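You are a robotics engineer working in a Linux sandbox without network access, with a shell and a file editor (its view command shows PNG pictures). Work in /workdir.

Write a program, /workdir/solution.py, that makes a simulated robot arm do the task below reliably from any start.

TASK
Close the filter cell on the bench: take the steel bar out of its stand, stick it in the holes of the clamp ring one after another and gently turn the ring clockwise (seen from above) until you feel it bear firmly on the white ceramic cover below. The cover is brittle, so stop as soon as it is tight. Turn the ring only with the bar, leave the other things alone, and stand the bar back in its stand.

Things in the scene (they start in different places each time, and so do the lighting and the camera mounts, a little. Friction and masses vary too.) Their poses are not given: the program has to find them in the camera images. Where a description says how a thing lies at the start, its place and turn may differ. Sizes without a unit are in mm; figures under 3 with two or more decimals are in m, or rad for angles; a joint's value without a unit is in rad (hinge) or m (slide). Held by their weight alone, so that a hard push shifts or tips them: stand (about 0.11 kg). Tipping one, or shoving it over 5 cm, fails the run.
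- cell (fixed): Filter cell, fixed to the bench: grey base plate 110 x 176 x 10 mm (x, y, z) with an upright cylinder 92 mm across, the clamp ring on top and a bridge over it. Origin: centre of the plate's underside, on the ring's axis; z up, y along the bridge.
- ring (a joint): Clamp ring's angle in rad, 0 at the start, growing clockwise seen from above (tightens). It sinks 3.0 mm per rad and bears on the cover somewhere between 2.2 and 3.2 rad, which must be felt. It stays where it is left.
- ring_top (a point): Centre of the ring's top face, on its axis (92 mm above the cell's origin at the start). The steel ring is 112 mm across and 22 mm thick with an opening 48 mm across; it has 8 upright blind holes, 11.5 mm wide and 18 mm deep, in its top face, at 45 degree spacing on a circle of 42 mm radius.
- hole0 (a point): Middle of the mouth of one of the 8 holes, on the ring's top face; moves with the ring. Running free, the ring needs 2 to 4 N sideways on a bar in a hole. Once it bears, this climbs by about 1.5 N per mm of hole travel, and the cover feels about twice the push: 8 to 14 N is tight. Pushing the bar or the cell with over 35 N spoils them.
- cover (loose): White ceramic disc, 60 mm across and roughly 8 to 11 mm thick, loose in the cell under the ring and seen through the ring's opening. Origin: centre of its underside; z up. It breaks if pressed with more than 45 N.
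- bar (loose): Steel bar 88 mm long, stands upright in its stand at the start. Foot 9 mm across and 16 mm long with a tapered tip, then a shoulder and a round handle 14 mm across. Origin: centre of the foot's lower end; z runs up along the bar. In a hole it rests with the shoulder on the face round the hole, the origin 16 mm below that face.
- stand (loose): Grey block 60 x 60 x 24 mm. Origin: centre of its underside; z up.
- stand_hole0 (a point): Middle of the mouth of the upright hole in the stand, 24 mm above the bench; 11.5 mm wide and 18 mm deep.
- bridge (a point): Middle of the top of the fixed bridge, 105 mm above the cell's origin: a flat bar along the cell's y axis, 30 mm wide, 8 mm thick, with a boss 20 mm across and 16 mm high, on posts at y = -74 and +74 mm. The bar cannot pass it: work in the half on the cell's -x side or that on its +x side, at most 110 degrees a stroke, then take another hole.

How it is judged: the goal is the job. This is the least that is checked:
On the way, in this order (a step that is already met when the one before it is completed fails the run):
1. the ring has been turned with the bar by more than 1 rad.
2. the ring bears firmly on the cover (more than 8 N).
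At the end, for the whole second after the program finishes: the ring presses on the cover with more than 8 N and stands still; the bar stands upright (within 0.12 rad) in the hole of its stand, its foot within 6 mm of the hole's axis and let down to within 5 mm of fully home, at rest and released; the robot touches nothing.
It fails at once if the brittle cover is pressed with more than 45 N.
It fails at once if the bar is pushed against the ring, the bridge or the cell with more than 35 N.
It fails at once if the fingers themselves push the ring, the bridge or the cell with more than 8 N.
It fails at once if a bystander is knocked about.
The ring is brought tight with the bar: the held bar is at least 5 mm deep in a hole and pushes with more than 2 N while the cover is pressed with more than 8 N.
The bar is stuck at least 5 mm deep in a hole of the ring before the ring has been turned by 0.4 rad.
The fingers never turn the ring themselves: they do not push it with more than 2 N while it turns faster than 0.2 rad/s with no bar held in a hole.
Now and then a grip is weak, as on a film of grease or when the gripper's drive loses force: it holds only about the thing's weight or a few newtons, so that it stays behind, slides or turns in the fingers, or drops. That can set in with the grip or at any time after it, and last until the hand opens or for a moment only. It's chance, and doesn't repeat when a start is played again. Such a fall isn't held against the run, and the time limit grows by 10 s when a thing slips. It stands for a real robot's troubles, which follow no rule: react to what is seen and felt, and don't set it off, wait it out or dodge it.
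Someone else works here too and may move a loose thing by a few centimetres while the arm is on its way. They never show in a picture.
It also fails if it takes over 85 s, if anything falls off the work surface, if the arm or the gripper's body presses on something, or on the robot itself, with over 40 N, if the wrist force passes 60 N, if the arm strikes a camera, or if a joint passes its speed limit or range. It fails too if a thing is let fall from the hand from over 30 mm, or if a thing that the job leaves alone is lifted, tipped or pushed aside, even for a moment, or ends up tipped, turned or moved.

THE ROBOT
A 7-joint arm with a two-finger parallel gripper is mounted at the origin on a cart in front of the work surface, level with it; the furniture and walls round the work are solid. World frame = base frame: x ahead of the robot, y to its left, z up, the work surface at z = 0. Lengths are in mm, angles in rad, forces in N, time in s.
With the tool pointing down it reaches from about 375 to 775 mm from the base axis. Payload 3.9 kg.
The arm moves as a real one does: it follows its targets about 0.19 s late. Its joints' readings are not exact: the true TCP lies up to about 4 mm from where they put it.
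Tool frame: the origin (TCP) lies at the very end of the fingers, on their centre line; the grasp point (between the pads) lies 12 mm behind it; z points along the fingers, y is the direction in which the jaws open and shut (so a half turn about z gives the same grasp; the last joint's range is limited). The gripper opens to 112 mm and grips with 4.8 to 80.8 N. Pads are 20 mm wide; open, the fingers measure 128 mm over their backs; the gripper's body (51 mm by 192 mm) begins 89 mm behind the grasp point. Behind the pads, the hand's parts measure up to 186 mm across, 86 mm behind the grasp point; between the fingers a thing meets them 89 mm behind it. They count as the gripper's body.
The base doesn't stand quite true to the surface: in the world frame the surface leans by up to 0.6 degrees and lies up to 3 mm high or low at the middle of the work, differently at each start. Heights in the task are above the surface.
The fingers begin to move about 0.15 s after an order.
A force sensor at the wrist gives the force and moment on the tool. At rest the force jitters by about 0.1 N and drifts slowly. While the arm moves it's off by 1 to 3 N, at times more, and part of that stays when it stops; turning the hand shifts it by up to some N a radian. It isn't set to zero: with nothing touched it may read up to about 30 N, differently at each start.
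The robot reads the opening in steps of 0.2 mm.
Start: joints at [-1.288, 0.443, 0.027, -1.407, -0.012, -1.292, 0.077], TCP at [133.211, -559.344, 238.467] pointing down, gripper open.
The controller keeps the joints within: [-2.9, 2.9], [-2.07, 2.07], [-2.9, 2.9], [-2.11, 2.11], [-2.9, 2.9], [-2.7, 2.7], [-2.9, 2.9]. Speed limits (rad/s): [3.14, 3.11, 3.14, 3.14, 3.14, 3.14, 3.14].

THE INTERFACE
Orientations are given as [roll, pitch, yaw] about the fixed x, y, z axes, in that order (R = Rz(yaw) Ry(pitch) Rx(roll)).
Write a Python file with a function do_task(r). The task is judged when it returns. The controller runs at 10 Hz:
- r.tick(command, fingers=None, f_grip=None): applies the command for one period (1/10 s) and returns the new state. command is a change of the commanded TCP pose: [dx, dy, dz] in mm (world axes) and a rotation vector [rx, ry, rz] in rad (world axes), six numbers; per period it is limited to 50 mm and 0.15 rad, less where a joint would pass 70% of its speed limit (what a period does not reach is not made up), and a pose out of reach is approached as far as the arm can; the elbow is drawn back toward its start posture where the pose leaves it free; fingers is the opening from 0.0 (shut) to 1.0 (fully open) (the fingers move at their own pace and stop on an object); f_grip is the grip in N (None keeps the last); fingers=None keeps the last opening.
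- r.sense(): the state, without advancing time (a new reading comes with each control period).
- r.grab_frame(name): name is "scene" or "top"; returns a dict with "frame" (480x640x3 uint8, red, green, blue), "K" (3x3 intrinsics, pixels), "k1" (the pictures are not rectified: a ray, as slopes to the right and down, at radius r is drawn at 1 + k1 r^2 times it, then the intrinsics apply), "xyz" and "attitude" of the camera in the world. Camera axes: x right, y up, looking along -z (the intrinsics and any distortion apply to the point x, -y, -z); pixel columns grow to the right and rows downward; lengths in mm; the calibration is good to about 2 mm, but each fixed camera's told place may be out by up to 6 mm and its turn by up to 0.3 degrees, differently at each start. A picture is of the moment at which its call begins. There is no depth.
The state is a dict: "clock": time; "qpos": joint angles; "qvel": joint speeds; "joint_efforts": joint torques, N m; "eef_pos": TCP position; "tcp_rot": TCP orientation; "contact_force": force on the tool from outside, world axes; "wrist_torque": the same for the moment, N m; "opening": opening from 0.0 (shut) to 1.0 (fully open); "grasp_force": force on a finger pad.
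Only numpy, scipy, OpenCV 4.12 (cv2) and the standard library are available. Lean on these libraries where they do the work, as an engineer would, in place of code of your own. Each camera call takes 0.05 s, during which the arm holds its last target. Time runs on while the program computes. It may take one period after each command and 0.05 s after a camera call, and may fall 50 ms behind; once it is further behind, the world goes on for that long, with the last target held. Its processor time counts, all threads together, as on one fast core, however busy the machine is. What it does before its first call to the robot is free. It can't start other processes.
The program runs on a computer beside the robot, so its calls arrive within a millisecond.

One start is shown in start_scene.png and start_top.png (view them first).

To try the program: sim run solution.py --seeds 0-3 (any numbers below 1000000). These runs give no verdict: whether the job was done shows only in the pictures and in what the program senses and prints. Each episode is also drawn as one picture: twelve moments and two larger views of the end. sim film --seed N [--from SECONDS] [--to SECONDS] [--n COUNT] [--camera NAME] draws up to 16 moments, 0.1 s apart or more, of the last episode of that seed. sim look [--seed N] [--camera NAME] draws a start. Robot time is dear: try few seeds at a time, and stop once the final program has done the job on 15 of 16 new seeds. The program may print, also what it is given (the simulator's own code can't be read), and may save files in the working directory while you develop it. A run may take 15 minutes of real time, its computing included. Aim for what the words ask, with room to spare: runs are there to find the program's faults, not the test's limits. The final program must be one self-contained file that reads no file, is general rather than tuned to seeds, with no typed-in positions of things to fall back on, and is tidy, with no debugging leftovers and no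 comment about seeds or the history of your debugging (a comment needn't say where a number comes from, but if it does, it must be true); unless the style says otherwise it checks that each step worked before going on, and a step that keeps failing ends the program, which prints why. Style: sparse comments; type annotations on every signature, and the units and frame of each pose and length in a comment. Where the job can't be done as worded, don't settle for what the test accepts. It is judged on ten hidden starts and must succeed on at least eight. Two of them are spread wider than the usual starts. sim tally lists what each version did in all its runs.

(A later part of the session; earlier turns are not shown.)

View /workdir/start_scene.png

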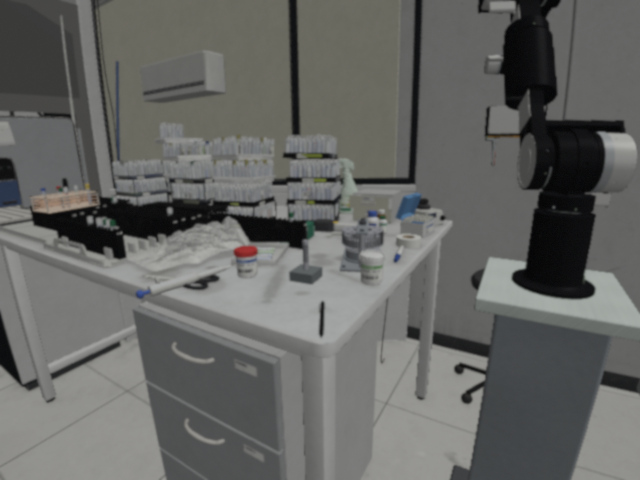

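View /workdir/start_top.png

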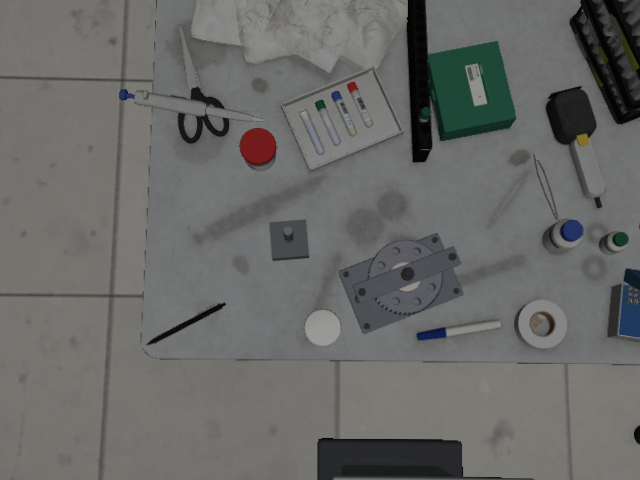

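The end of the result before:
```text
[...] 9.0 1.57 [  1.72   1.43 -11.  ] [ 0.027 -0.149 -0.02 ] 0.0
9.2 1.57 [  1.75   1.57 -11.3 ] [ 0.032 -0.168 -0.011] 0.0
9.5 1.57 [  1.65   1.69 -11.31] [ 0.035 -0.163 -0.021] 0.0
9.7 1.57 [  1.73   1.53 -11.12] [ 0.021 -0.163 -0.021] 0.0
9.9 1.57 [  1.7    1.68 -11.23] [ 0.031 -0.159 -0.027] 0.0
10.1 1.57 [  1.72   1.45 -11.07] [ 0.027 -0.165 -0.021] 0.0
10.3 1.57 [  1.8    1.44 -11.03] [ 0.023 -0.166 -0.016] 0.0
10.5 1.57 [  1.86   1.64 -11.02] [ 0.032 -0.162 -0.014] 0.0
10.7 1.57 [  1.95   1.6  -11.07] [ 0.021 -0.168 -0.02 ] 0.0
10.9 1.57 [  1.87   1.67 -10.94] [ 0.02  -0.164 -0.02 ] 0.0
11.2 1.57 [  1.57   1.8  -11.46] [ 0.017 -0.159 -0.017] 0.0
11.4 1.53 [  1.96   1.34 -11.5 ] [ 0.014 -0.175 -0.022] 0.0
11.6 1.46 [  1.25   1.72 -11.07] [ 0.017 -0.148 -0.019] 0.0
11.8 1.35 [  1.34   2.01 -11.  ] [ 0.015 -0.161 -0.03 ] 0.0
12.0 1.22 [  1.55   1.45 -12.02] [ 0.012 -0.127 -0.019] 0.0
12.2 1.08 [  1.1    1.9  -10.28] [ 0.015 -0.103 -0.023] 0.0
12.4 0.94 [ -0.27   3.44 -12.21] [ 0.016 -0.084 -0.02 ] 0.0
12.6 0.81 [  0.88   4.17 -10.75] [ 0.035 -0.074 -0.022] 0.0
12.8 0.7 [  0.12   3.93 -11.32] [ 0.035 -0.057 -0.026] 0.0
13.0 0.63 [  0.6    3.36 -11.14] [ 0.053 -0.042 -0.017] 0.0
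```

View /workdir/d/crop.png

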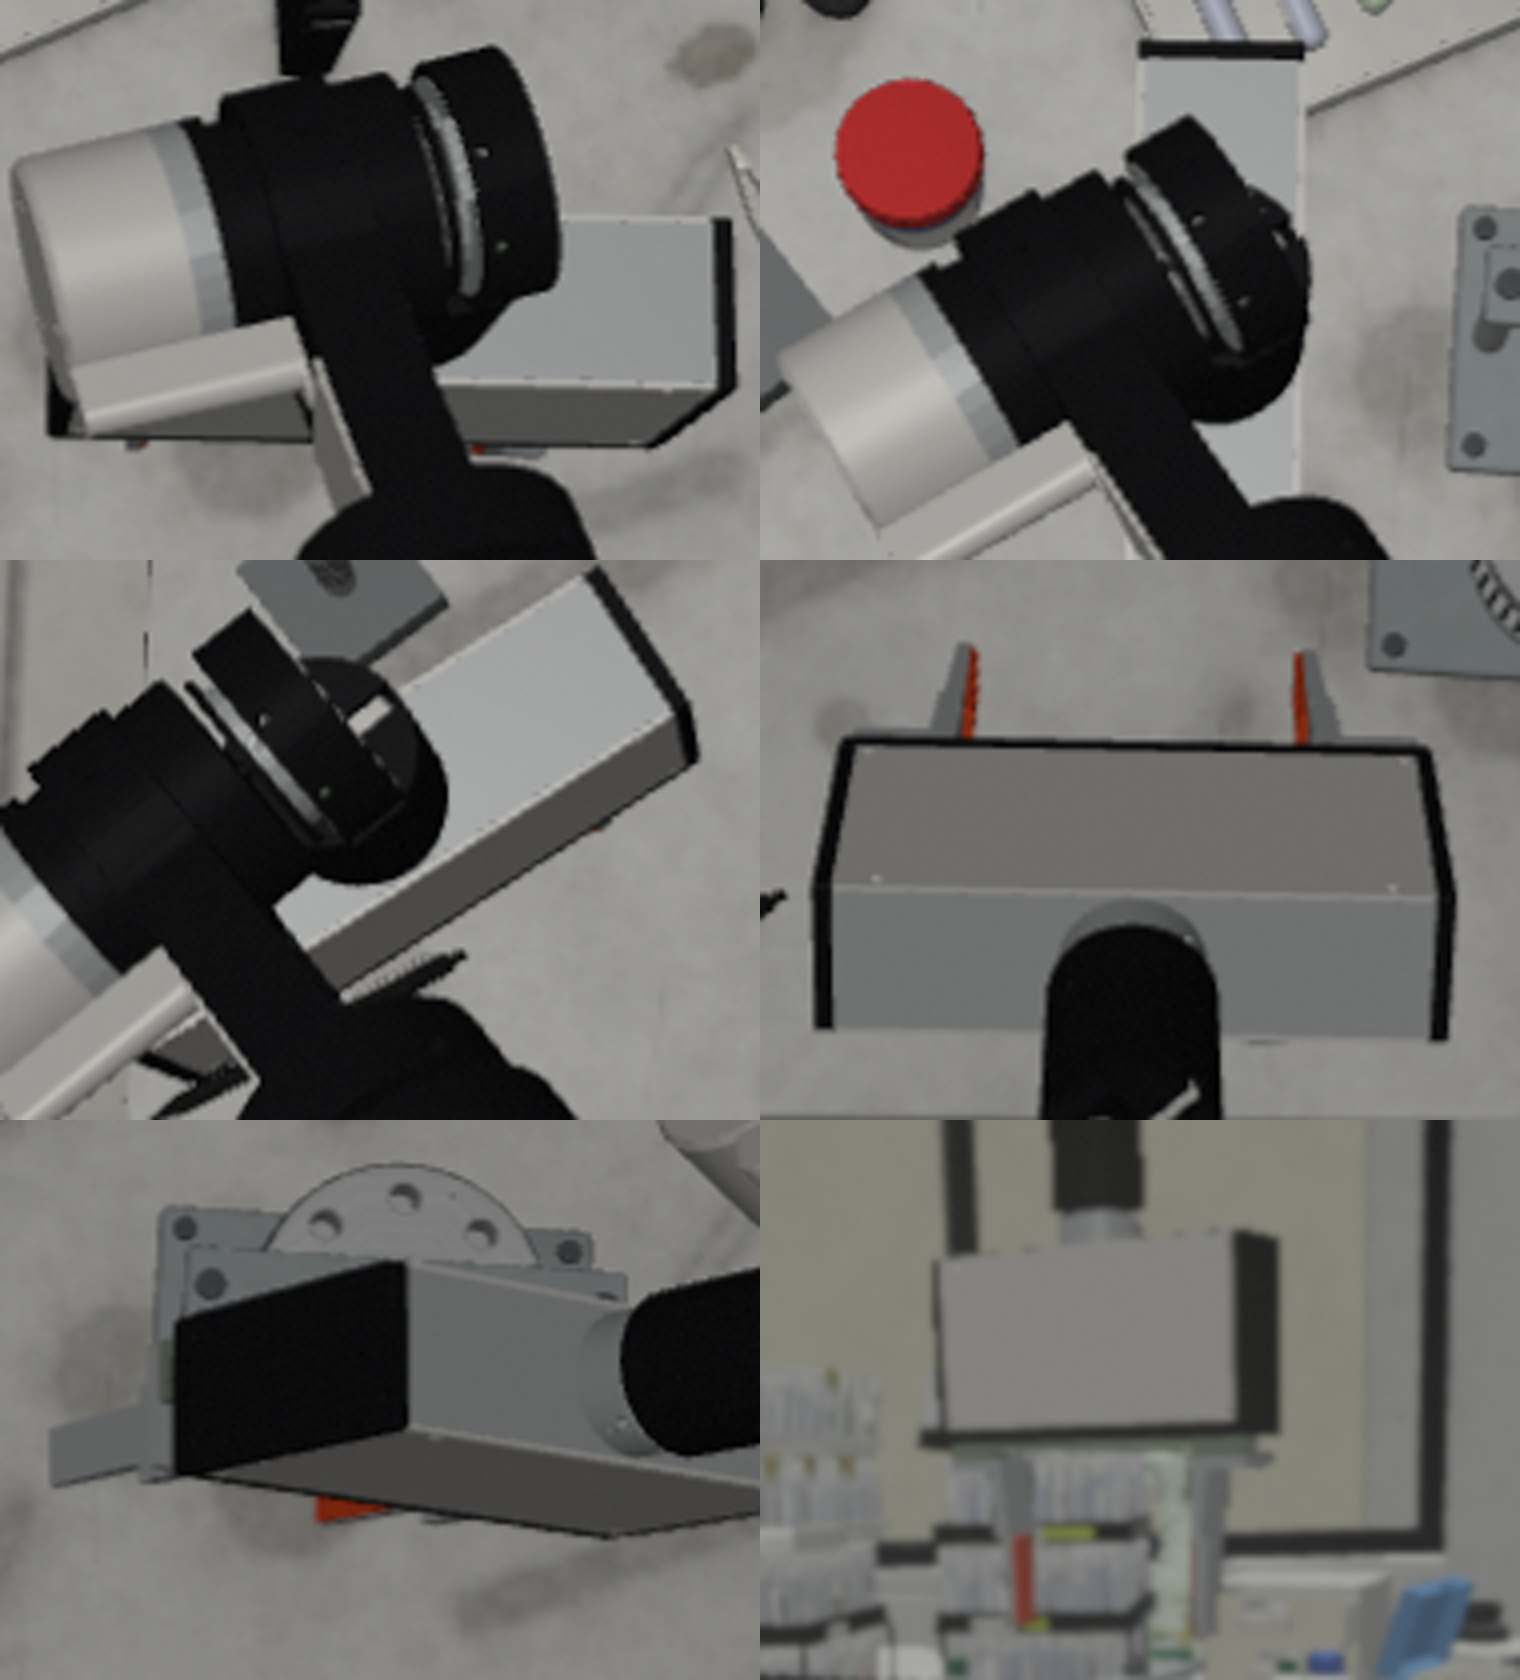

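```bash
cd /workdir; cat > vis.py <<'E'
from __future__ import annotations

import cv2
import numpy as np
from scipy.optimize import least_squares, minimize
from scipy.spatial.transform import Rotation

Array = np.ndarray
UP = np.array([0.0, 0.0, 1.0])

# Sizes, mm
RING_Z, RING_R, HOLE_CIRCLE, HOLE_R = 92.0, 56.0, 42.0, 5.75
BRIDGE_Z, BOSS_Z = 105.0, 121.0
STAND_HALF, STAND_Z = 30.0, 24.0
BAR_R, BAR_LEN, FOOT = 7.0, 88.0, 16.0
HANDLE = BAR_LEN - FOOT
# Black end caps of the gripper's body, tool frame, mm
CAP_X, CAP_Y, CAP_Z = 25.5, (90.5, 96.0), (-195.0, -101.0)


def unit(angle: float | Array) -> Array:
    return np.stack([np.cos(angle), np.sin(angle), np.zeros_like(angle)], -1)


def about_z(angle: float) -> Array:
    c, s = np.cos(angle), np.sin(angle)
    return np.array([[c, -s, 0.0], [s, c, 0.0], [0.0, 0.0, 1.0]])


def wrap(angle: float | Array, period: float = 2 * np.pi) -> float | Array:
    return (angle + period / 2) % period - period / 2


def sample(image: Array, px: Array) -> Array:
    flat = px.reshape(-1, px.shape[-2], 2).astype(np.float32)
    out = cv2.remap(image, flat, None, cv2.INTER_CUBIC, borderMode=cv2.BORDER_REPLICATE)
    return out.reshape(px.shape[:-1] + image.shape[2:])


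class View:
    """A picture and its camera. Points: world frame, mm."""

    def __init__(self, shot: dict) -> None:
        self.K, self.k1 = np.asarray(shot["K"]), shot["k1"]
        self.told = np.asarray(shot["xyz"], float), Rotation.from_euler("xyz", shot["attitude"])
        self.correct(np.zeros(6))
        self.rgb = shot["frame"].astype(np.float32)
        self.rgb *= 120.0 / np.median(self.rgb[::4, ::4])
        smooth = cv2.GaussianBlur(self.rgb, (0, 0), 0.6)
        self.gx = cv2.Scharr(smooth, -1, 1, 0, scale=1 / 32)
        self.gy = cv2.Scharr(smooth, -1, 0, 1, scale=1 / 32)

    def correct(self, error: Array) -> None:
        """error: shift (mm) and rotation vector (rad) of the camera from its told pose, world axes."""
        self.eye = self.told[0] + error[:3]
        self.R = (Rotation.from_rotvec(error[3:]) * self.told[1]).as_matrix()

    def project(self, points: Array) -> Array:
        c = (points - self.eye) @ self.R
        slope = c[..., :2] * [1, -1] / -c[..., 2:]
        slope = slope * (1 + self.k1 * (slope**2).sum(-1, keepdims=True))
        return slope * np.diag(self.K)[:2] + self.K[:2, 2]

    def on_plane(self, px: Array, z: float) -> Array:
        slope = cv2.undistortPoints(np.reshape(px, (-1, 1, 2)).astype(float), self.K, np.array([self.k1, 0, 0, 0]))
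        ray = np.c_[slope[:, 0] * [1, -1], -np.ones(len(slope))] @ self.R.T
        return (self.eye + ray * (z - self.eye[2]) / ray[:, 2:]).reshape(np.shape(px)[:-1] + (3,))

    def slopes(self, edges: Array, shift: Array | float = 0.0) -> Array:
        """Colour gradient across edges (see segment), positive where their left side is the darker."""
        px = self.project(edges[:, 0])
        along = self.project(edges[:, 0] + edges[:, 1]) - px
        along /= np.linalg.norm(along, axis=1, keepdims=True) + 1e-9
        px = px + shift
        return sample(self.gy, px) * along[:, :1] - sample(self.gx, px) * along[:, 1:]

    def strength(self, edges: Array, knee: float, shift: Array | float = 0.0) -> Array:
        g = np.sqrt((self.slopes(edges, shift) ** 2).mean(-1))
        return g / (g + knee)

    def darkness(self, edges: Array, knee: float, shift: Array | float = 0.0) -> Array:
        g = self.slopes(edges, shift).mean(-1)
        return g / (np.abs(g) + knee)


def segment(a: Array, b: Array, step: float = 2.0) -> Array:
    """Edge samples as pairs of point and unit tangent, mm."""
    a, b = np.asarray(a, float), np.asarray(b, float)
    length = np.linalg.norm(b - a)
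    n = max(2, int(length / step))
    points = a + (b - a) * ((np.arange(n) + 0.5) / n)[:, None]
    return np.stack([points, np.tile((b - a) / length, (n, 1))], 1)


def circle(centre: Array, radius: float, n: int = 24) -> Array:
    a = np.arange(n) * 2 * np.pi / n
    return np.stack([np.asarray(centre, float) + radius * unit(a), unit(a + np.pi / 2)], 1)


def placed(edges: Array, R: Array, origin: Array) -> Array:
    return edges @ R.T + np.stack([origin, np.zeros(3)])


def climb(score, start: Array, step: Array) -> tuple[Array, float]:
    simplex = np.vstack([np.zeros(len(start)), np.eye(len(start))])
    fit = minimize(lambda u: -score(start + u * step), simplex[0], method="Nelder-Mead",
                   options={"initial_simplex": simplex, "xatol": 0.05, "fatol": 1e-3})
    return start + fit.x * step, -fit.fun


def plan_view(view: View, z: float, lo: Array, hi: Array, pitch: float) -> tuple[Array, Array]:
    """The picture mapped on a level plane, and each sample's place (world, mm)."""
    x, y = np.meshgrid(np.arange(lo[0], hi[0], pitch), np.arange(lo[1], hi[1], pitch))
    grid = np.dstack([x, y, np.full_like(x, z)])
    return sample(view.rgb, view.project(grid)), grid


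def peaks(score: Array, count: int, spacing: int) -> list[tuple[int, int]]:
    rows, cols = np.nonzero(score == cv2.dilate(score, np.ones((spacing, spacing), np.uint8)))
    order = np.argsort(-score[rows, cols])[:count]
    return list(zip(rows[order], cols[order]))


SEARCH_LO, SEARCH_HI = np.array([230.0, -330.0]), np.array([800.0, 600.0])


def find_cell(view: View, dims=(107.0,7.0,45.0,78.0,12.0,5.5)) -> tuple[Array, float, float]:
    image, grid = plan_view(view, BOSS_Z, SEARCH_LO, SEARCH_HI, 2.0)
    grey = np.log(image.mean(2).clip(5))
    radius = np.hypot(*np.mgrid[-7:8, -7:8]) * 2.0
    inner, outer = radius < 9, (radius > 11) & (radius < 14.5)
    blob = cv2.matchTemplate(np.pad(grey, 7, "edge"), (~inner).astype(np.float32), cv2.TM_CCOEFF_NORMED)
    spots = np.concatenate([circle([0, 0, BOSS_Z], 10.0, 32)] + [circle([0, y, dims[0]], dims[1], 20) for y in (-74, 74)]
                           + [circle([x, y, dims[4]], dims[5], 12) for x in (-dims[2], dims[2]) for y in (-dims[3], dims[3])])

    def score(pose: Array) -> float:
        return view.darkness(placed(spots, about_z(pose[2]), np.r_[pose[:2], 0]), 10.0).mean()

    yaws = np.arange(-90, 90, 2.0) * np.pi / 180
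    turned = np.concatenate([placed(spots[::2], about_z(a), np.zeros(3)) for a in yaws])
    found = []
    for at in peaks(blob, 12, 9):
        origin = grid[at] * [1, 1, 0]
        fit = view.darkness(placed(turned, np.eye(3), origin), 10.0).reshape(len(yaws), -1).mean(1)
        found.append((fit.max(), np.r_[origin[:2], yaws[fit.argmax()]]))
    found.sort(key=lambda f:-f[0])
    pose, quality = climb(score, found[0][1], np.array([1, 1, 0.015]))
    return pose, quality, found[0][0], found[1][0]
E
cat > t1.py <<'E'
import pickle,glob,time
from vis import *
cv2.setNumThreads(1)
np.set_printoptions(suppress=True,precision=2,linewidth=200)
D=[pickle.load(open(f,'rb')) for f in sorted(glob.glob('d/cap_*.pkl'))]
ims=[]
for i,d in enumerate(D):
    t=time.time();v=View(d['top'][0]); p,*q=find_cell(v); print(i,p,np.array(q),round(time.time()-t,3))
    if i<12:
        x,y=np.meshgrid(np.arange(-100,100,.4),np.arange(-70,70,.4))
        g=np.dstack([y,x,x*0+92])@about_z(p[2]).T+[p[0],p[1],0]
        ims.append(sample(v.rgb*1.3,v.project(g)).clip(0,255)[...,::-1])
cv2.imwrite('d/crop.png',np.vstack([np.hstack(ims[i*3:i*3+3]) for i in range(4)]))
E
python3 t1.py
```

View /workdir/d/crop.png

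```text
0 [526.13   9.22   0.03] [0.47 0.32 0.23] 0.057
1 [535.83 -58.76  -0.3 ] [0.54 0.34 0.26] 0.049
2 [ 549.47 -108.48   -0.89] [0.35 0.33 0.24] 0.045
3 [562.48  11.85  -0.06] [0.56 0.39 0.25] 0.043
4 [477.73 133.52   0.3 ] [0.52 0.43 0.25] 0.045
5 [520.19 148.12   0.04] [0.54 0.42 0.26] 0.046
6 [540.67  73.92  -0.14] [0.5  0.36 0.24] 0.044
7 [548.2   10.97  -0.02] [0.56 0.4  0.26] 0.047
8 [533.45  43.63   0.32] [0.52 0.35 0.27] 0.043
9 [580.9  -22.37   0.47] [0.5  0.31 0.26] 0.044
10 [516.07  18.16  -0.52] [0.49 0.33 0.23] 0.045
11 [501.06   9.83  -0.09] [0.51 0.29 0.24] 0.044
12 [522.65 109.28  -0.17] [0.55 0.4  0.25] 0.045
13 [538.57  42.23  -0.54] [0.53 0.33 0.24] 0.043
14 [464.01  74.46   0.68] [0.55 0.37 0.25] 0.044
15 [556.49 -17.41  -0.28] [0.43 0.33 0.23] 0.045
16 [492.81  57.12  -0.08] [0.55 0.38 0.26] 0.044
17 [537.98  47.04  -0.45] [0.51 0.42 0.28] 0.042
18 [507.1   57.57  -0.08] [0.56 0.35 0.26] 0.043
19 [506.5  168.25  -0.29] [0.5  0.36 0.26] 0.045
20 [550.07  21.59   0.05] [0.43 0.3  0.24] 0.044
21 [542.15  85.05  -0.17] [0.52 0.38 0.3 ] 0.042
22 [493.9   -8.58  -0.01] [0.48 0.4  0.26] 0.043
23 [485.99  51.88   0.32] [0.54 0.36 0.26] 0.043
24 [538.08  21.34  -0.24] [0.49 0.38 0.26] 0.048
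25 [528.39  14.21  -0.37] [0.52 0.34 0.25] 0.042
26 [540.37  95.56  -0.31] [0.54 0.41 0.24] 0.044
27 [717.22 487.58   0.12] [0.24 0.24 0.24] 0.044
[ WARN:0@1.884] global loadsave.cpp:1063 imwrite_ Unsupported depth image for selected encoder is fallbacked to CV_8U.
```

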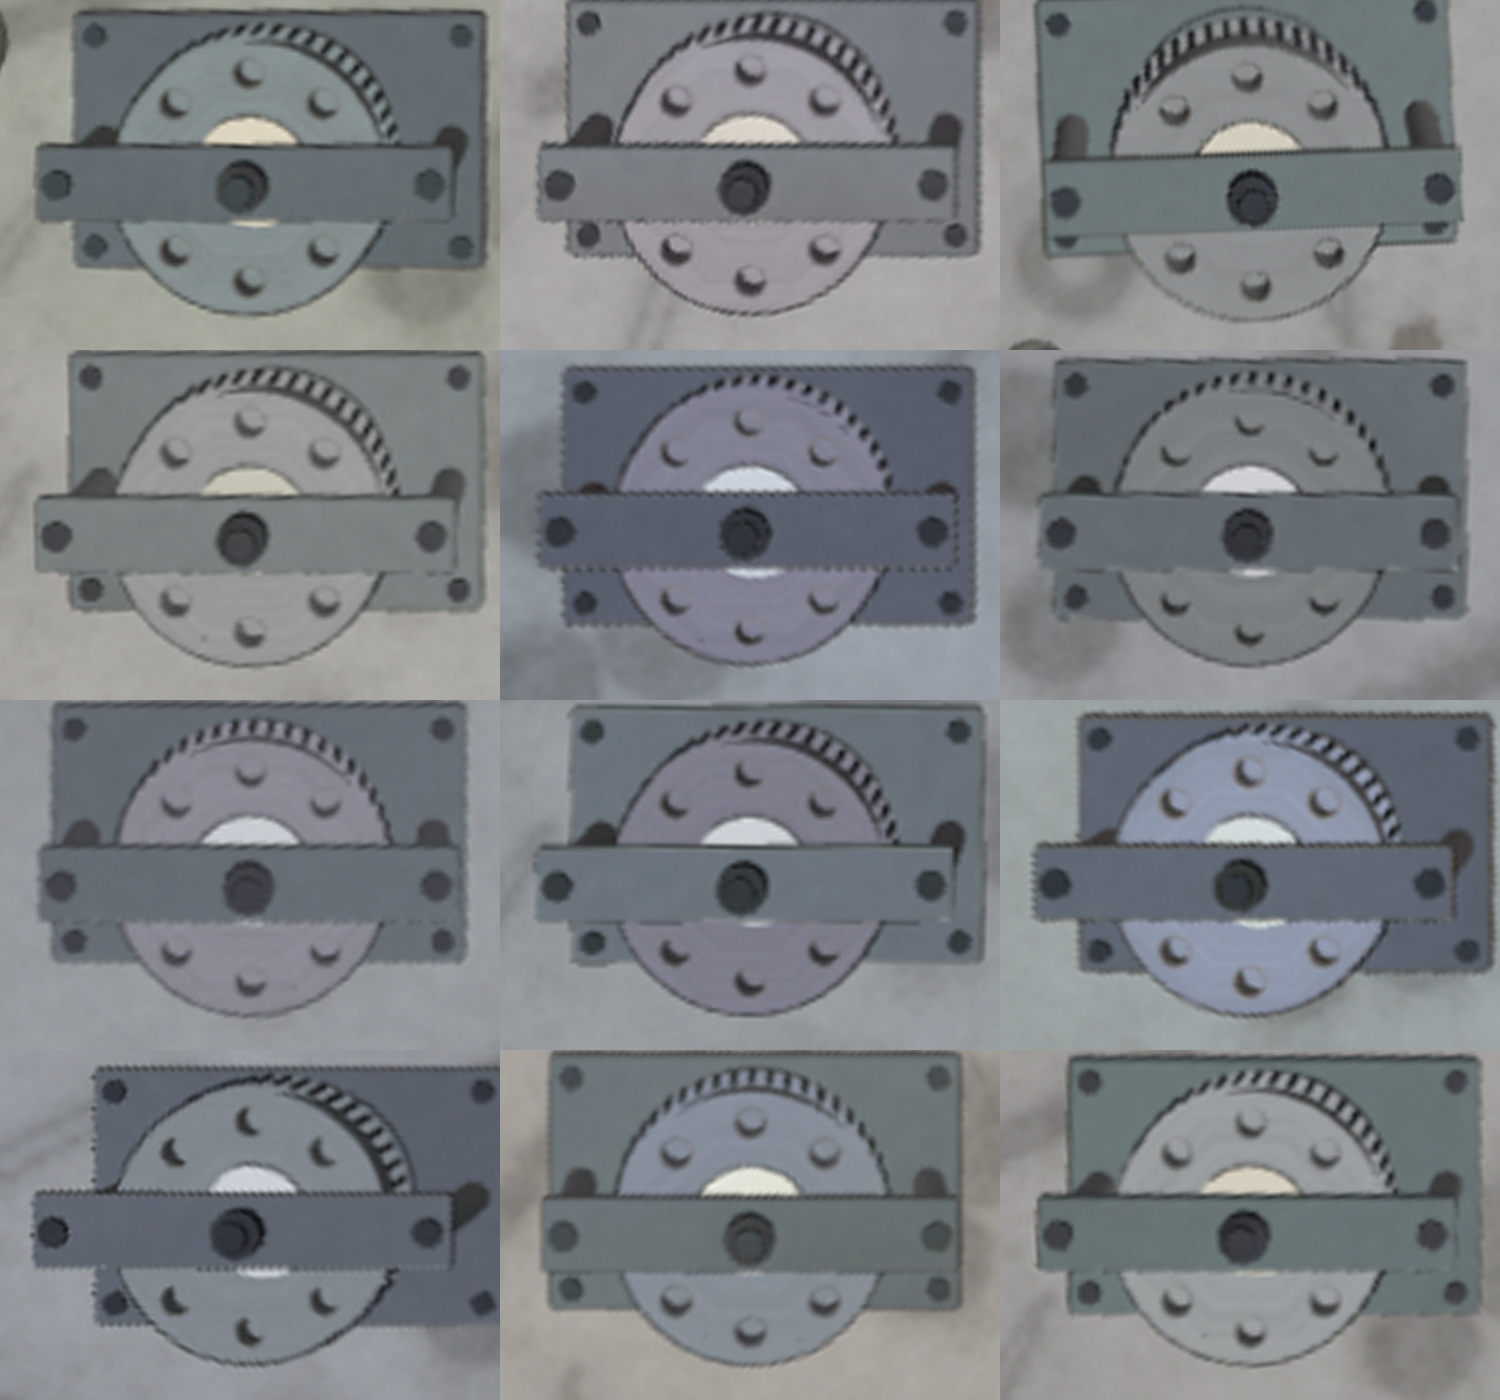

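```bash
cd /workdir; cat > t2.py <<'E'
import pickle,glob,time
from vis import *
cv2.setNumThreads(1)
np.set_printoptions(suppress=True,precision=2,linewidth=200)
D=[pickle.load(open(f,'rb')) for f in sorted(glob.glob('d/cap_*.pkl'))]
V=[View(d['top'][0]) for d in D]
V=[v for i,v in enumerate(V) if i not in(2,27)]
P=[find_cell(v)[0] for v in V]
def model(d):
    return np.concatenate([circle([0, 0, d[0]], d[1], 32)] + [circle([0, y, d[2]], d[3], 20) for y in (-d[4], d[4])]
                           + [circle([x, y, d[5]], d[6], 12) for x in (-d[7], d[7]) for y in (-d[8], d[8])])
def sc(v,m,p): return v.darkness(placed(m, about_z(p[2]), np.r_[p[:2], 0]), 10.0).mean()
def holes(r=5.75): return np.concatenate([circle(42*unit(a)+92*UP,r,20) for a in np.array([-1,0,1,3,4,5])*np.pi/4])
d=np.array([112,10,107,6,74,12,5,44,77.])
for it in range(5):
    m=model(d)
    P=[climb(lambda p:sc(v,m,p),p,np.array([1,1,.015]))[0] for v,p in zip(V,P)]
    f=minimize(lambda d:-sum(sc(v,model(d),p) for v,p in zip(V,P)),d,method='Powell',options=dict(xtol=.02,maxiter=2));d=f.x;print(d,f.fun/len(V))
for v,p in zip(V,P):
    h=holes()
    q,s=climb(lambda p:v.strength(placed(h, about_z(p[2]), np.r_[p[:2], 0]),8.0).mean(),p,np.array([.5,.5,.01]))
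    q2,s2=climb(lambda p:v.darkness(placed(h, about_z(p[2]), np.r_[p[:2], 0]),8.0).mean(),p,np.array([.5,.5,.01]))
    print(p,(q-p)*[1,1,42],round(s,2),(q2-p)*[1,1,42],round(s2,2))
E
python3 t2.py
```

```text
[111.14  10.46 107.38   5.96  73.92  12.26   4.83  44.95  77.9 ] -0.5919503519611251
[110.93  10.45 107.38   5.96  73.92  12.27   4.83  44.95  77.9 ] -0.5921035163105496
[110.93  10.45 107.38   5.96  73.92  12.28   4.83  44.95  77.9 ] -0.592135838232234
[110.93  10.45 107.39   5.96  73.92  12.28   4.83  44.95  77.9 ] -0.5921527217432935
[110.93  10.45 107.38   5.96  73.92  12.28   4.83  44.95  77.9 ] -0.5921606496336336
[526.73   8.81   0.03] [ 1.4  -0.92 -0.01] 0.52 [ 2.25 -1.61 -0.16] 0.47
[535.98 -58.81  -0.3 ] [ 0.75 -1.   -0.02] 0.58 [-0.62  0.53  0.  ] 0.52
[563.2   11.44  -0.06] [ 1.24 -0.72 -0.03] 0.52 [-0.34  0.41 -0.01] 0.46
[478.12 133.5    0.3 ] [ 1.39 -0.68  0.14] 0.46 [ 1.46 -0.87  0.2 ] 0.38
[520.78 148.02   0.04] [ 0.94 -0.43  0.01] 0.45 [ 1.51 -0.58 -0.05] 0.41
[541.23  73.74  -0.14] [ 1.57 -0.34 -0.05] 0.46 [ 1.91 -0.53 -0.13] 0.42
[548.83  10.5   -0.01] [ 1.19 -0.7   0.03] 0.5 [ 1.39 -0.86  0.03] 0.48
[534.11  43.42   0.32] [ 1.4  -0.58 -0.01] 0.55 [-0.41  0.41 -0.02] 0.44
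[581.06 -22.26   0.47] [ 1.62 -0.93  0.01] 0.55 [ 2.01 -1.08  0.21] 0.55
[516.65  18.01  -0.52] [ 1.36 -1.24  0.01] 0.5 [-0.25 -0.01  0.03] 0.44
[501.56   9.48  -0.09] [ 1.53 -0.3   0.03] 0.53 [ 3.07 -0.51 -0.04] 0.47
[523.04 109.29  -0.17] [ 1.43 -0.4  -0.04] 0.49 [ 2.35 -0.85  0.07] 0.45
[539.21  41.92  -0.54] [ 1.14 -0.68 -0.17] 0.49 [ 2.69 -1.53 -0.14] 0.42
[464.37  74.35   0.68] [ 1.22 -0.7  -0.01] 0.5 [-0.74  0.1  -0.03] 0.37
[556.56 -17.54  -0.28] [ 1.2 -1.3  0. ] 0.54 [ 1.18 -1.32  0.03] 0.53
[493.3   56.87  -0.08] [ 1.6  -0.67 -0.02] 0.5 [ 1.6  -0.7   0.05] 0.48
[538.4   46.83  -0.45] [ 0.97 -0.97  0.1 ] 0.53 [-0.81  0.14  0.03] 0.43
[507.48  57.24  -0.08] [ 1.22 -0.87  0.05] 0.48 [ 1.86 -1.33  0.19] 0.41
[507.02 168.15  -0.29] [ 1.25 -0.21 -0.03] 0.49 [-0.66 -0.2   0.11] 0.32
[550.14  21.73   0.05] [ 0.55 -1.88  0.11] 0.49 [-0.45 -1.47  0.09] 0.44
[542.71  84.88  -0.17] [ 1.36 -0.64 -0.04] 0.47 [ 1.3  -0.61  0.03] 0.47
[494.09  -8.81  -0.01] [1.59 0.42 0.13] 0.49 [-0.41  1.24  0.01] 0.38
[486.42  51.7    0.32] [ 1.23 -0.71 -0.03] 0.46 [ 1.52 -0.96  0.21] 0.37
[539.    21.06  -0.24] [ 1.07 -1.06 -0.09] 0.52 [ 1.05 -1.05 -0.08] 0.52
[528.95  13.78  -0.37] [ 2.01 -0.66 -0.13] 0.49 [ 2.06 -0.63 -0.22] 0.49
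[540.92  95.43  -0.31] [ 1.59 -0.79 -0.01] 0.53 [ 2.6  -1.02 -0.02] 0.46
```

```bash
cd /workdir; python3 - <<'E'
s=open('vis.py').read()
s=s[:s.index('SEARCH_LO, SEARCH_HI =')]
s+='''SEARCH_LO, SEARCH_HI = np.array([230.0, -330.0]), np.array([800.0, 600.0])
SCREWS = np.concatenate(
    [circle([0, 0, 111.0], 10.4, 32)]
    + [circle([0, y, 107.4], 6.0, 24) for y in (-74, 74)]
    + [circle([x, y, 12.3], 4.8, 12) for x in (-45, 45) for y in (-78, 78)])


def find_cell(view: View) -> tuple[Array, float] | None:
    """The cell's origin (world, mm) and yaw (rad), from its dark boss and screws."""
    image, grid = plan_view(view, 111.0, SEARCH_LO, SEARCH_HI, 1.5)
    disc = (np.hypot(*np.mgrid[-8:9, -8:9]) * 1.5 > 10.4).astype(np.float32)
    blob = cv2.matchTemplate(np.pad(np.log(image.mean(2).clip(5)), 8, "edge"), disc, cv2.TM_CCOEFF_NORMED)

    def score(pose: Array) -> float:
        return view.darkness(placed(SCREWS, about_z(pose[2]), np.r_[pose[:2], 0]), 10.0).mean()

    yaws = np.radians(np.arange(-90, 90, 1.5))
    turned = np.concatenate([placed(SCREWS[::2], about_z(a), np.zeros(3)) for a in yaws])
    starts = []
    for at in peaks(blob, 20, 9):
        fit = view.darkness(placed(turned, np.eye(3), grid[at] * [1, 1, 0]), 10.0).reshape(len(yaws), -1).mean(1)
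        starts.append((fit.max(), np.r_[grid[at][:2], yaws[fit.argmax()]]))
    starts.sort(key=lambda s: -s[0])
    fits = [climb(score, pose, np.array([1, 1, 0.015])) for _, pose in starts[:4]]
    pose, quality = max(fits, key=lambda f: f[1])
    return (np.r_[pose[:2], 0], pose[2], sorted([f[1] for f in fits])[::-1]) if quality > 0.36 else None


def find_holes(view: View, origin: Array, yaw: float, top: float) -> float:
    """World bearing (rad, modulo 45 degrees) of the holes in a ring whose face is at height top (mm)."""
    phases = np.radians(np.arange(0, 45, 0.5))
    rim = circle(np.zeros(3), HOLE_R, 20)
    lean = (origin - view.eye) * [1, 1, 0] / view.eye[2] * 5.0
    scores = []
    for phase in phases:
        bearings = phase + np.arange(8) * np.pi / 4
        clear = bearings[np.abs(np.cos(bearings - yaw)) > 0.6]
        rims = [placed(rim, np.eye(3), origin + top * UP + HOLE_CIRCLE * unit(b) + lean) for b in clear]
        scores.append(view.strength(np.concatenate(rims), 8.0).mean())
    return phases[np.argmax(scores)], max(scores), np.median(scores)


def box_faces(lo: Array, hi: Array, eye: Array) -> dict[tuple[int, int], list[tuple]]:
    """The faces (axis, side) of a box that an eye sees, each as its edges anticlockwise. Box frame, mm."""
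    faces = {}
    for axis in range(3):
        for side, at in ((-1, lo[axis]), (1, hi[axis])):
            if (eye[axis] - at) * side > 0:
                u, v = (axis + 1) % 3, (axis + 2) % 3
                loop = [(at, lo[u], lo[v]), (at, hi[u], lo[v]), (at, hi[u], hi[v]), (at, lo[u], hi[v])][::side]
                loop = [tuple(np.roll(p, axis)) for p in loop]
                faces[axis, side] = list(zip(loop, loop[1:] + loop[:1]))
    return faces


def outline(faces: list[list[tuple]], step: float) -> Array:
    edges = [e for face in faces for e in face]
    return np.concatenate([segment(a, b, step) for a, b in edges if (b, a) not in edges])


def stand_edges(view: View, pose: Array) -> list[Array]:
    """Sides of the stand's top, then its outline. Edges: world, mm; pose: x, y (mm), yaw (rad)."""
    R, origin = about_z(pose[2]), np.r_[pose[:2], 0]
    faces = box_faces([-STAND_HALF, -STAND_HALF, 0], [STAND_HALF, STAND_HALF, STAND_Z], (view.eye - origin) @ R)
    parts = [segment(a, b) for a, b in faces[2, 1]] + [outline(list(faces.values()), 2.0)]
    return [placed(part, R, origin) for part in parts]


def bar_edges(view: View, foot: Array) -> Array:
    """Outline of an upright bar's handle whose shoulder is at foot (world, mm)."""
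    across = np.cross(UP, foot - view.eye)
    across *= BAR_R / np.linalg.norm(across)
    top = foot + HANDLE * UP
    return np.concatenate([circle(top, BAR_R), segment(foot + across, top + across, 8), segment(top - across, foot - across, 8)])


def find_stand(view: View, lo: Array, hi: Array) -> tuple[Array, float] | None:
    """The stand's x, y (world, mm) and yaw (rad) within a box, from the square of its top."""
    pitch = 1.5
    image, grid = plan_view(view, STAND_Z, lo - 45, hi + 45, pitch)
    gx, gy = cv2.Scharr(image, -1, 1, 0, scale=1 / 32), cv2.Scharr(image, -1, 0, 1, scale=1 / 32)
    xx, xy, yy = (gx * gx).mean(2), (gx * gy).mean(2), (gy * gy).mean(2)
    total = xx + yy + 2.5**2
    cos2, sin2 = (xx - yy) / total, 2 * xy / total
    yaws = np.radians(np.arange(0, 90, 5.0))
    half = int(STAND_HALF / pitch)
    scores = []
    for yaw in yaws:
        aligned = cos2 * np.float32(np.cos(2 * yaw)) + sin2 * np.float32(np.sin(2 * yaw))
        sides = []
        for sign, angle in ((1, yaw), (-1, yaw + np.pi / 2)):
            line, reach = np.zeros((2 * half + 1,) * 2, np.float32), unit(angle + np.pi / 2)[:2] * (half - 2)
            cv2.line(line, np.rint(half - reach).astype(int), np.rint(half + reach).astype(int), 1.0)
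            side = cv2.filter2D(aligned, -1, sign * line / line.sum())
            offset = np.rint(unit(angle)[:2] * half).astype(int)
            sides += [np.roll(side, k * offset, (1, 0)) for k in (-1, 1)]
        scores.append(sum(sides) / 4 + np.minimum.reduce(sides))
    scores = np.array(scores)

    def refine(pose: Array) -> tuple[Array, float]:
        edges = np.concatenate(stand_edges(view, np.r_[pose[:2], pose[2]]))
        origin = np.r_[pose[:2], 0]
        edges = placed(edges, np.eye(3), -origin)
        move, quality = climb(lambda p: view.strength(placed(edges, about_z(p[2]), origin + np.r_[p[:2], 0]), 8.0).mean(),
                              np.zeros(3), np.array([1, 1, 0.03]))
        return pose + move, quality

    out=[]
    for at in peaks(scores.max(0), 4, 15):
        pose,q=refine(np.r_[grid[at][:2], yaws[scores[:, at[0], at[1]].argmax()]])
        out.append((pose,scores.max(0)[at],q,view.strength(bar_edges(view,np.r_[pose[:2],STAND_Z]),8.0).mean()))
    return out
'''
open('vis.py','w').write(s)
E
cat > t1.py <<'E'
import pickle,glob,time
from vis import *
cv2.setNumThreads(1)
np.set_printoptions(suppress=True,precision=2,linewidth=200)
D=[pickle.load(open(f,'rb')) for f in sorted(glob.glob('d/cap_*.pkl'))]
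ims=[]
for i,d in enumerate(D):
    t=time.time();v=View(d['top'][0]); o,yaw,q=find_cell(v); ph=find_holes(v,o,yaw,92); t1=time.time()
    st=find_stand(v,SEARCH_LO,SEARCH_HI)
    print(i,o[:2],np.array(q),np.array([np.degrees(wrap(ph[0]-yaw,np.pi/4)),*ph[1:]]),round(t1-t,2),round(time.time()-t1,2),st[0][0],*[np.array(s[1:]) for s in st[:3]])
    p=st[0][0]; c=v.project(np.r_[p[:2],24]).astype(int)
    im=cv2.resize((v.rgb[c[1]-35:c[1]+35,c[0]-35:c[0]+35,::-1]*1.3).clip(0,255).astype(np.uint8),None,fx=4,fy=4,interpolation=cv2.INTER_CUBIC)
    for e in np.concatenate(stand_edges(v,p)+[bar_edges(v,np.r_[p[:2],24])])[::3]:
        u=(v.project(e[0])-c+35+.5)*4-.5; cv2.circle(im,np.rint(u).astype(int),0,(0,0,255),1)
    ims.append(im)
cv2.imwrite('d/crop.png',np.vstack([np.hstack(ims[i*7:i*7+7]) for i in range(4)]))
E
python3 t1.py
```

View /workdir/d/crop.png

```text
0 [526.74   8.75] [0.54 0.28 0.27 0.24] [0.34 0.51 0.17] 0.12 0.6 [530.36 329.99   1.3 ] [1.83 0.64 0.58] [0.9  0.39 0.03] [0.74 0.36 0.48]
1 [536.   -58.84] [0.65 0.32 0.29 0.23] [-0.06  0.58  0.19] 0.11 0.57 [540.25 365.1    0.33] [1.71 0.63 0.54] [0.89 0.41 0.1 ] [0.76 0.39 0.38]
2 [ 551.89 -110.74] [0.59 0.28 0.27 0.27] [-0.12  0.53  0.18] 0.1 0.57 [547.74 304.39   1.45] [1.8  0.61 0.61] [0.94 0.4  0.08] [0.81 0.26 0.06]
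3 [563.19  11.4 ] [0.64 0.29 0.24 0.21] [0.05 0.52 0.17] 0.1 0.56 [570.97 388.49   0.67] [1.78 0.73 0.67] [0.93 0.41 0.05] [0.73 0.23 0.05]
4 [478.06 133.47] [0.57 0.28 0.26 0.25] [-0.24  0.44  0.14] 0.1 0.56 [575.19 244.18   0.56] [1.36 0.53 0.51] [0.88 0.41 0.11] [0.84 0.25 0.03]
5 [520.68 148.04] [0.61 0.29 0.27 0.23] [-0.1   0.44  0.13] 0.1 0.56 [400.88 215.67   0.01] [1.33 0.45 0.39] [0.88 0.4  0.08] [0.74 0.38 0.31]
6 [541.24  73.76] [0.56 0.28 0.25 0.25] [-0.27  0.46  0.14] 0.1 0.56 [525.   293.78   0.46] [1.02 0.45 0.51] [0.88 0.38 0.07] [0.75 0.46 0.28]
7 [548.87  10.51] [0.64 0.3  0.28 0.23] [-0.18  0.5   0.14] 0.1 0.57 [455.42 205.05   0.67] [1.38 0.54 0.46] [0.91 0.39 0.04] [0.74 0.36 0.35]
8 [534.1   43.35] [0.6  0.28 0.28 0.25] [-0.21  0.54  0.18] 0.1 0.57 [523.27 324.85   0.44] [1.15 0.48 0.62] [0.94 0.42 0.05] [0.77 0.39 0.21]
9 [581.09 -22.28] [0.6  0.31 0.28 0.27] [0.33 0.55 0.17] 0.1 0.57 [636.86 340.22   1.49] [0.88 0.4  0.06] [0.8  0.29 0.1 ] [0.73 0.37 0.32]
10 [516.62  17.99] [0.54 0.27 0.27 0.24] [0.02 0.48 0.16] 0.1 0.56 [422.63 201.81   0.46] [1.57 0.56 0.5 ] [0.94 0.39 0.05] [0.76 0.29 0.04]
11 [501.54   9.48] [0.6  0.28 0.26 0.25] [0.37 0.52 0.17] 0.1 0.55 [591.04 395.91   1.07] [1.85 0.74 0.68] [0.9  0.41 0.06] [0.76 0.34 0.22]
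12 [523.03 109.29] [0.63 0.28 0.25 0.23] [-0.09  0.48  0.15] 0.1 0.57 [519.26 333.5    1.45] [1.41 0.58 0.6 ] [0.91 0.41 0.12] [0.74 0.43 0.25]
13 [539.2   41.91] [0.59 0.25 0.24 0.22] [-0.42  0.49  0.17] 0.1 0.57 [622.5  320.57   0.45] [1.91 0.65 0.59] [0.93 0.38 0.02] [0.75 0.36 0.36]
14 [464.38  74.34] [0.63 0.28 0.28 0.24] [-0.23  0.49  0.13] 0.1 0.56 [521.89 337.83   1.43] [1.72 0.65 0.6 ] [0.93 0.4  0.17] [0.75 0.38 0.27]
15 [556.52 -17.57] [0.53 0.26 0.25 0.22] [0.09 0.53 0.16] 0.1 0.57 [485.   324.19   0.88] [1.27 0.44 0.46] [0.89 0.37 0.15] [0.73 0.36 0.28]
16 [493.33  56.87] [0.62 0.29 0.26 0.22] [-0.12  0.49  0.15] 0.1 0.58 [562.56 251.53   0.65] [1.18 0.55 0.59] [0.86 0.41 0.06] [0.77 0.38 0.32]
17 [538.36  46.85] [0.6  0.33 0.29 0.24] [0.19 0.53 0.16] 0.1 0.56 [620.5  301.02   0.62] [1.52 0.71 0.57] [0.96 0.42 0.03] [0.78 0.25 0.07]
18 [507.45  57.21] [0.62 0.29 0.27 0.27] [-0.1   0.47  0.14] 0.1 0.56 [544.89 271.03   0.47] [1.08 0.49 0.53] [0.86 0.39 0.1 ] [0.76 0.36 0.35]
19 [506.98 168.13] [0.56 0.33 0.28 0.24] [0.27 0.48 0.16] 0.1 0.57 [584.79 351.91   0.3 ] [1.78 0.68 0.55] [0.76 0.38 0.29] [0.71 0.42 0.13]
20 [550.14  21.74] [0.52 0.28 0.22 0.21] [-0.17  0.47  0.14] 0.1 0.57 [384.79 217.79   0.94] [1.55 0.69 0.66] [0.95 0.39 0.07] [0.76 0.37 0.26]
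21 [542.7   84.88] [0.58 0.38 0.25 0.22] [0.19 0.46 0.15] 0.1 0.56 [510.24 261.92   0.5 ] [1.61 0.59 0.47] [0.89 0.36 0.02] [0.75 0.39 0.25]
22 [494.07  -8.78] [0.56 0.3  0.29 0.23] [0.32 0.46 0.14] 0.1 0.56 [504.83 184.96   1.29] [1.82 0.69 0.59] [0.89 0.42 0.09] [0.81 0.43 0.2 ]
23 [486.42  51.68] [0.61 0.28 0.27 0.26] [-0.07  0.45  0.16] 0.1 0.57 [515.73 284.2    1.17] [1.37 0.57 0.61] [0.9  0.41 0.02] [0.75 0.38 0.37]
24 [538.95  21.03] [0.58 0.29 0.26 0.24] [-0.03  0.52  0.15] 0.1 0.57 [628.54 401.64   0.04] [0.86 0.4  0.1 ] [0.75 0.36 0.3 ] [0.69 0.44 0.57]
25 [528.97  13.8 ] [0.59 0.28 0.27 0.25] [-0.1   0.47  0.14] 0.1 0.57 [446.92 195.02   1.08] [1.62 0.58 0.5 ] [0.86 0.37 0.15] [0.8  0.46 0.25]
26 [540.86  95.38] [0.62 0.3  0.28 0.22] [-0.16  0.51  0.17] 0.1 0.57 [583.83 379.04   1.29] [1.91 0.72 0.65] [0.92 0.41 0.06] [0.77 0.39 0.26]
27 [541.72  23.89] [0.52 0.33 0.27 0.26] [-0.1   0.45  0.14] 0.1 0.57 [525.56 257.02   1.15] [1.5  0.56 0.44] [0.9  0.38 0.09] [0.72 0.35 0.33]
```

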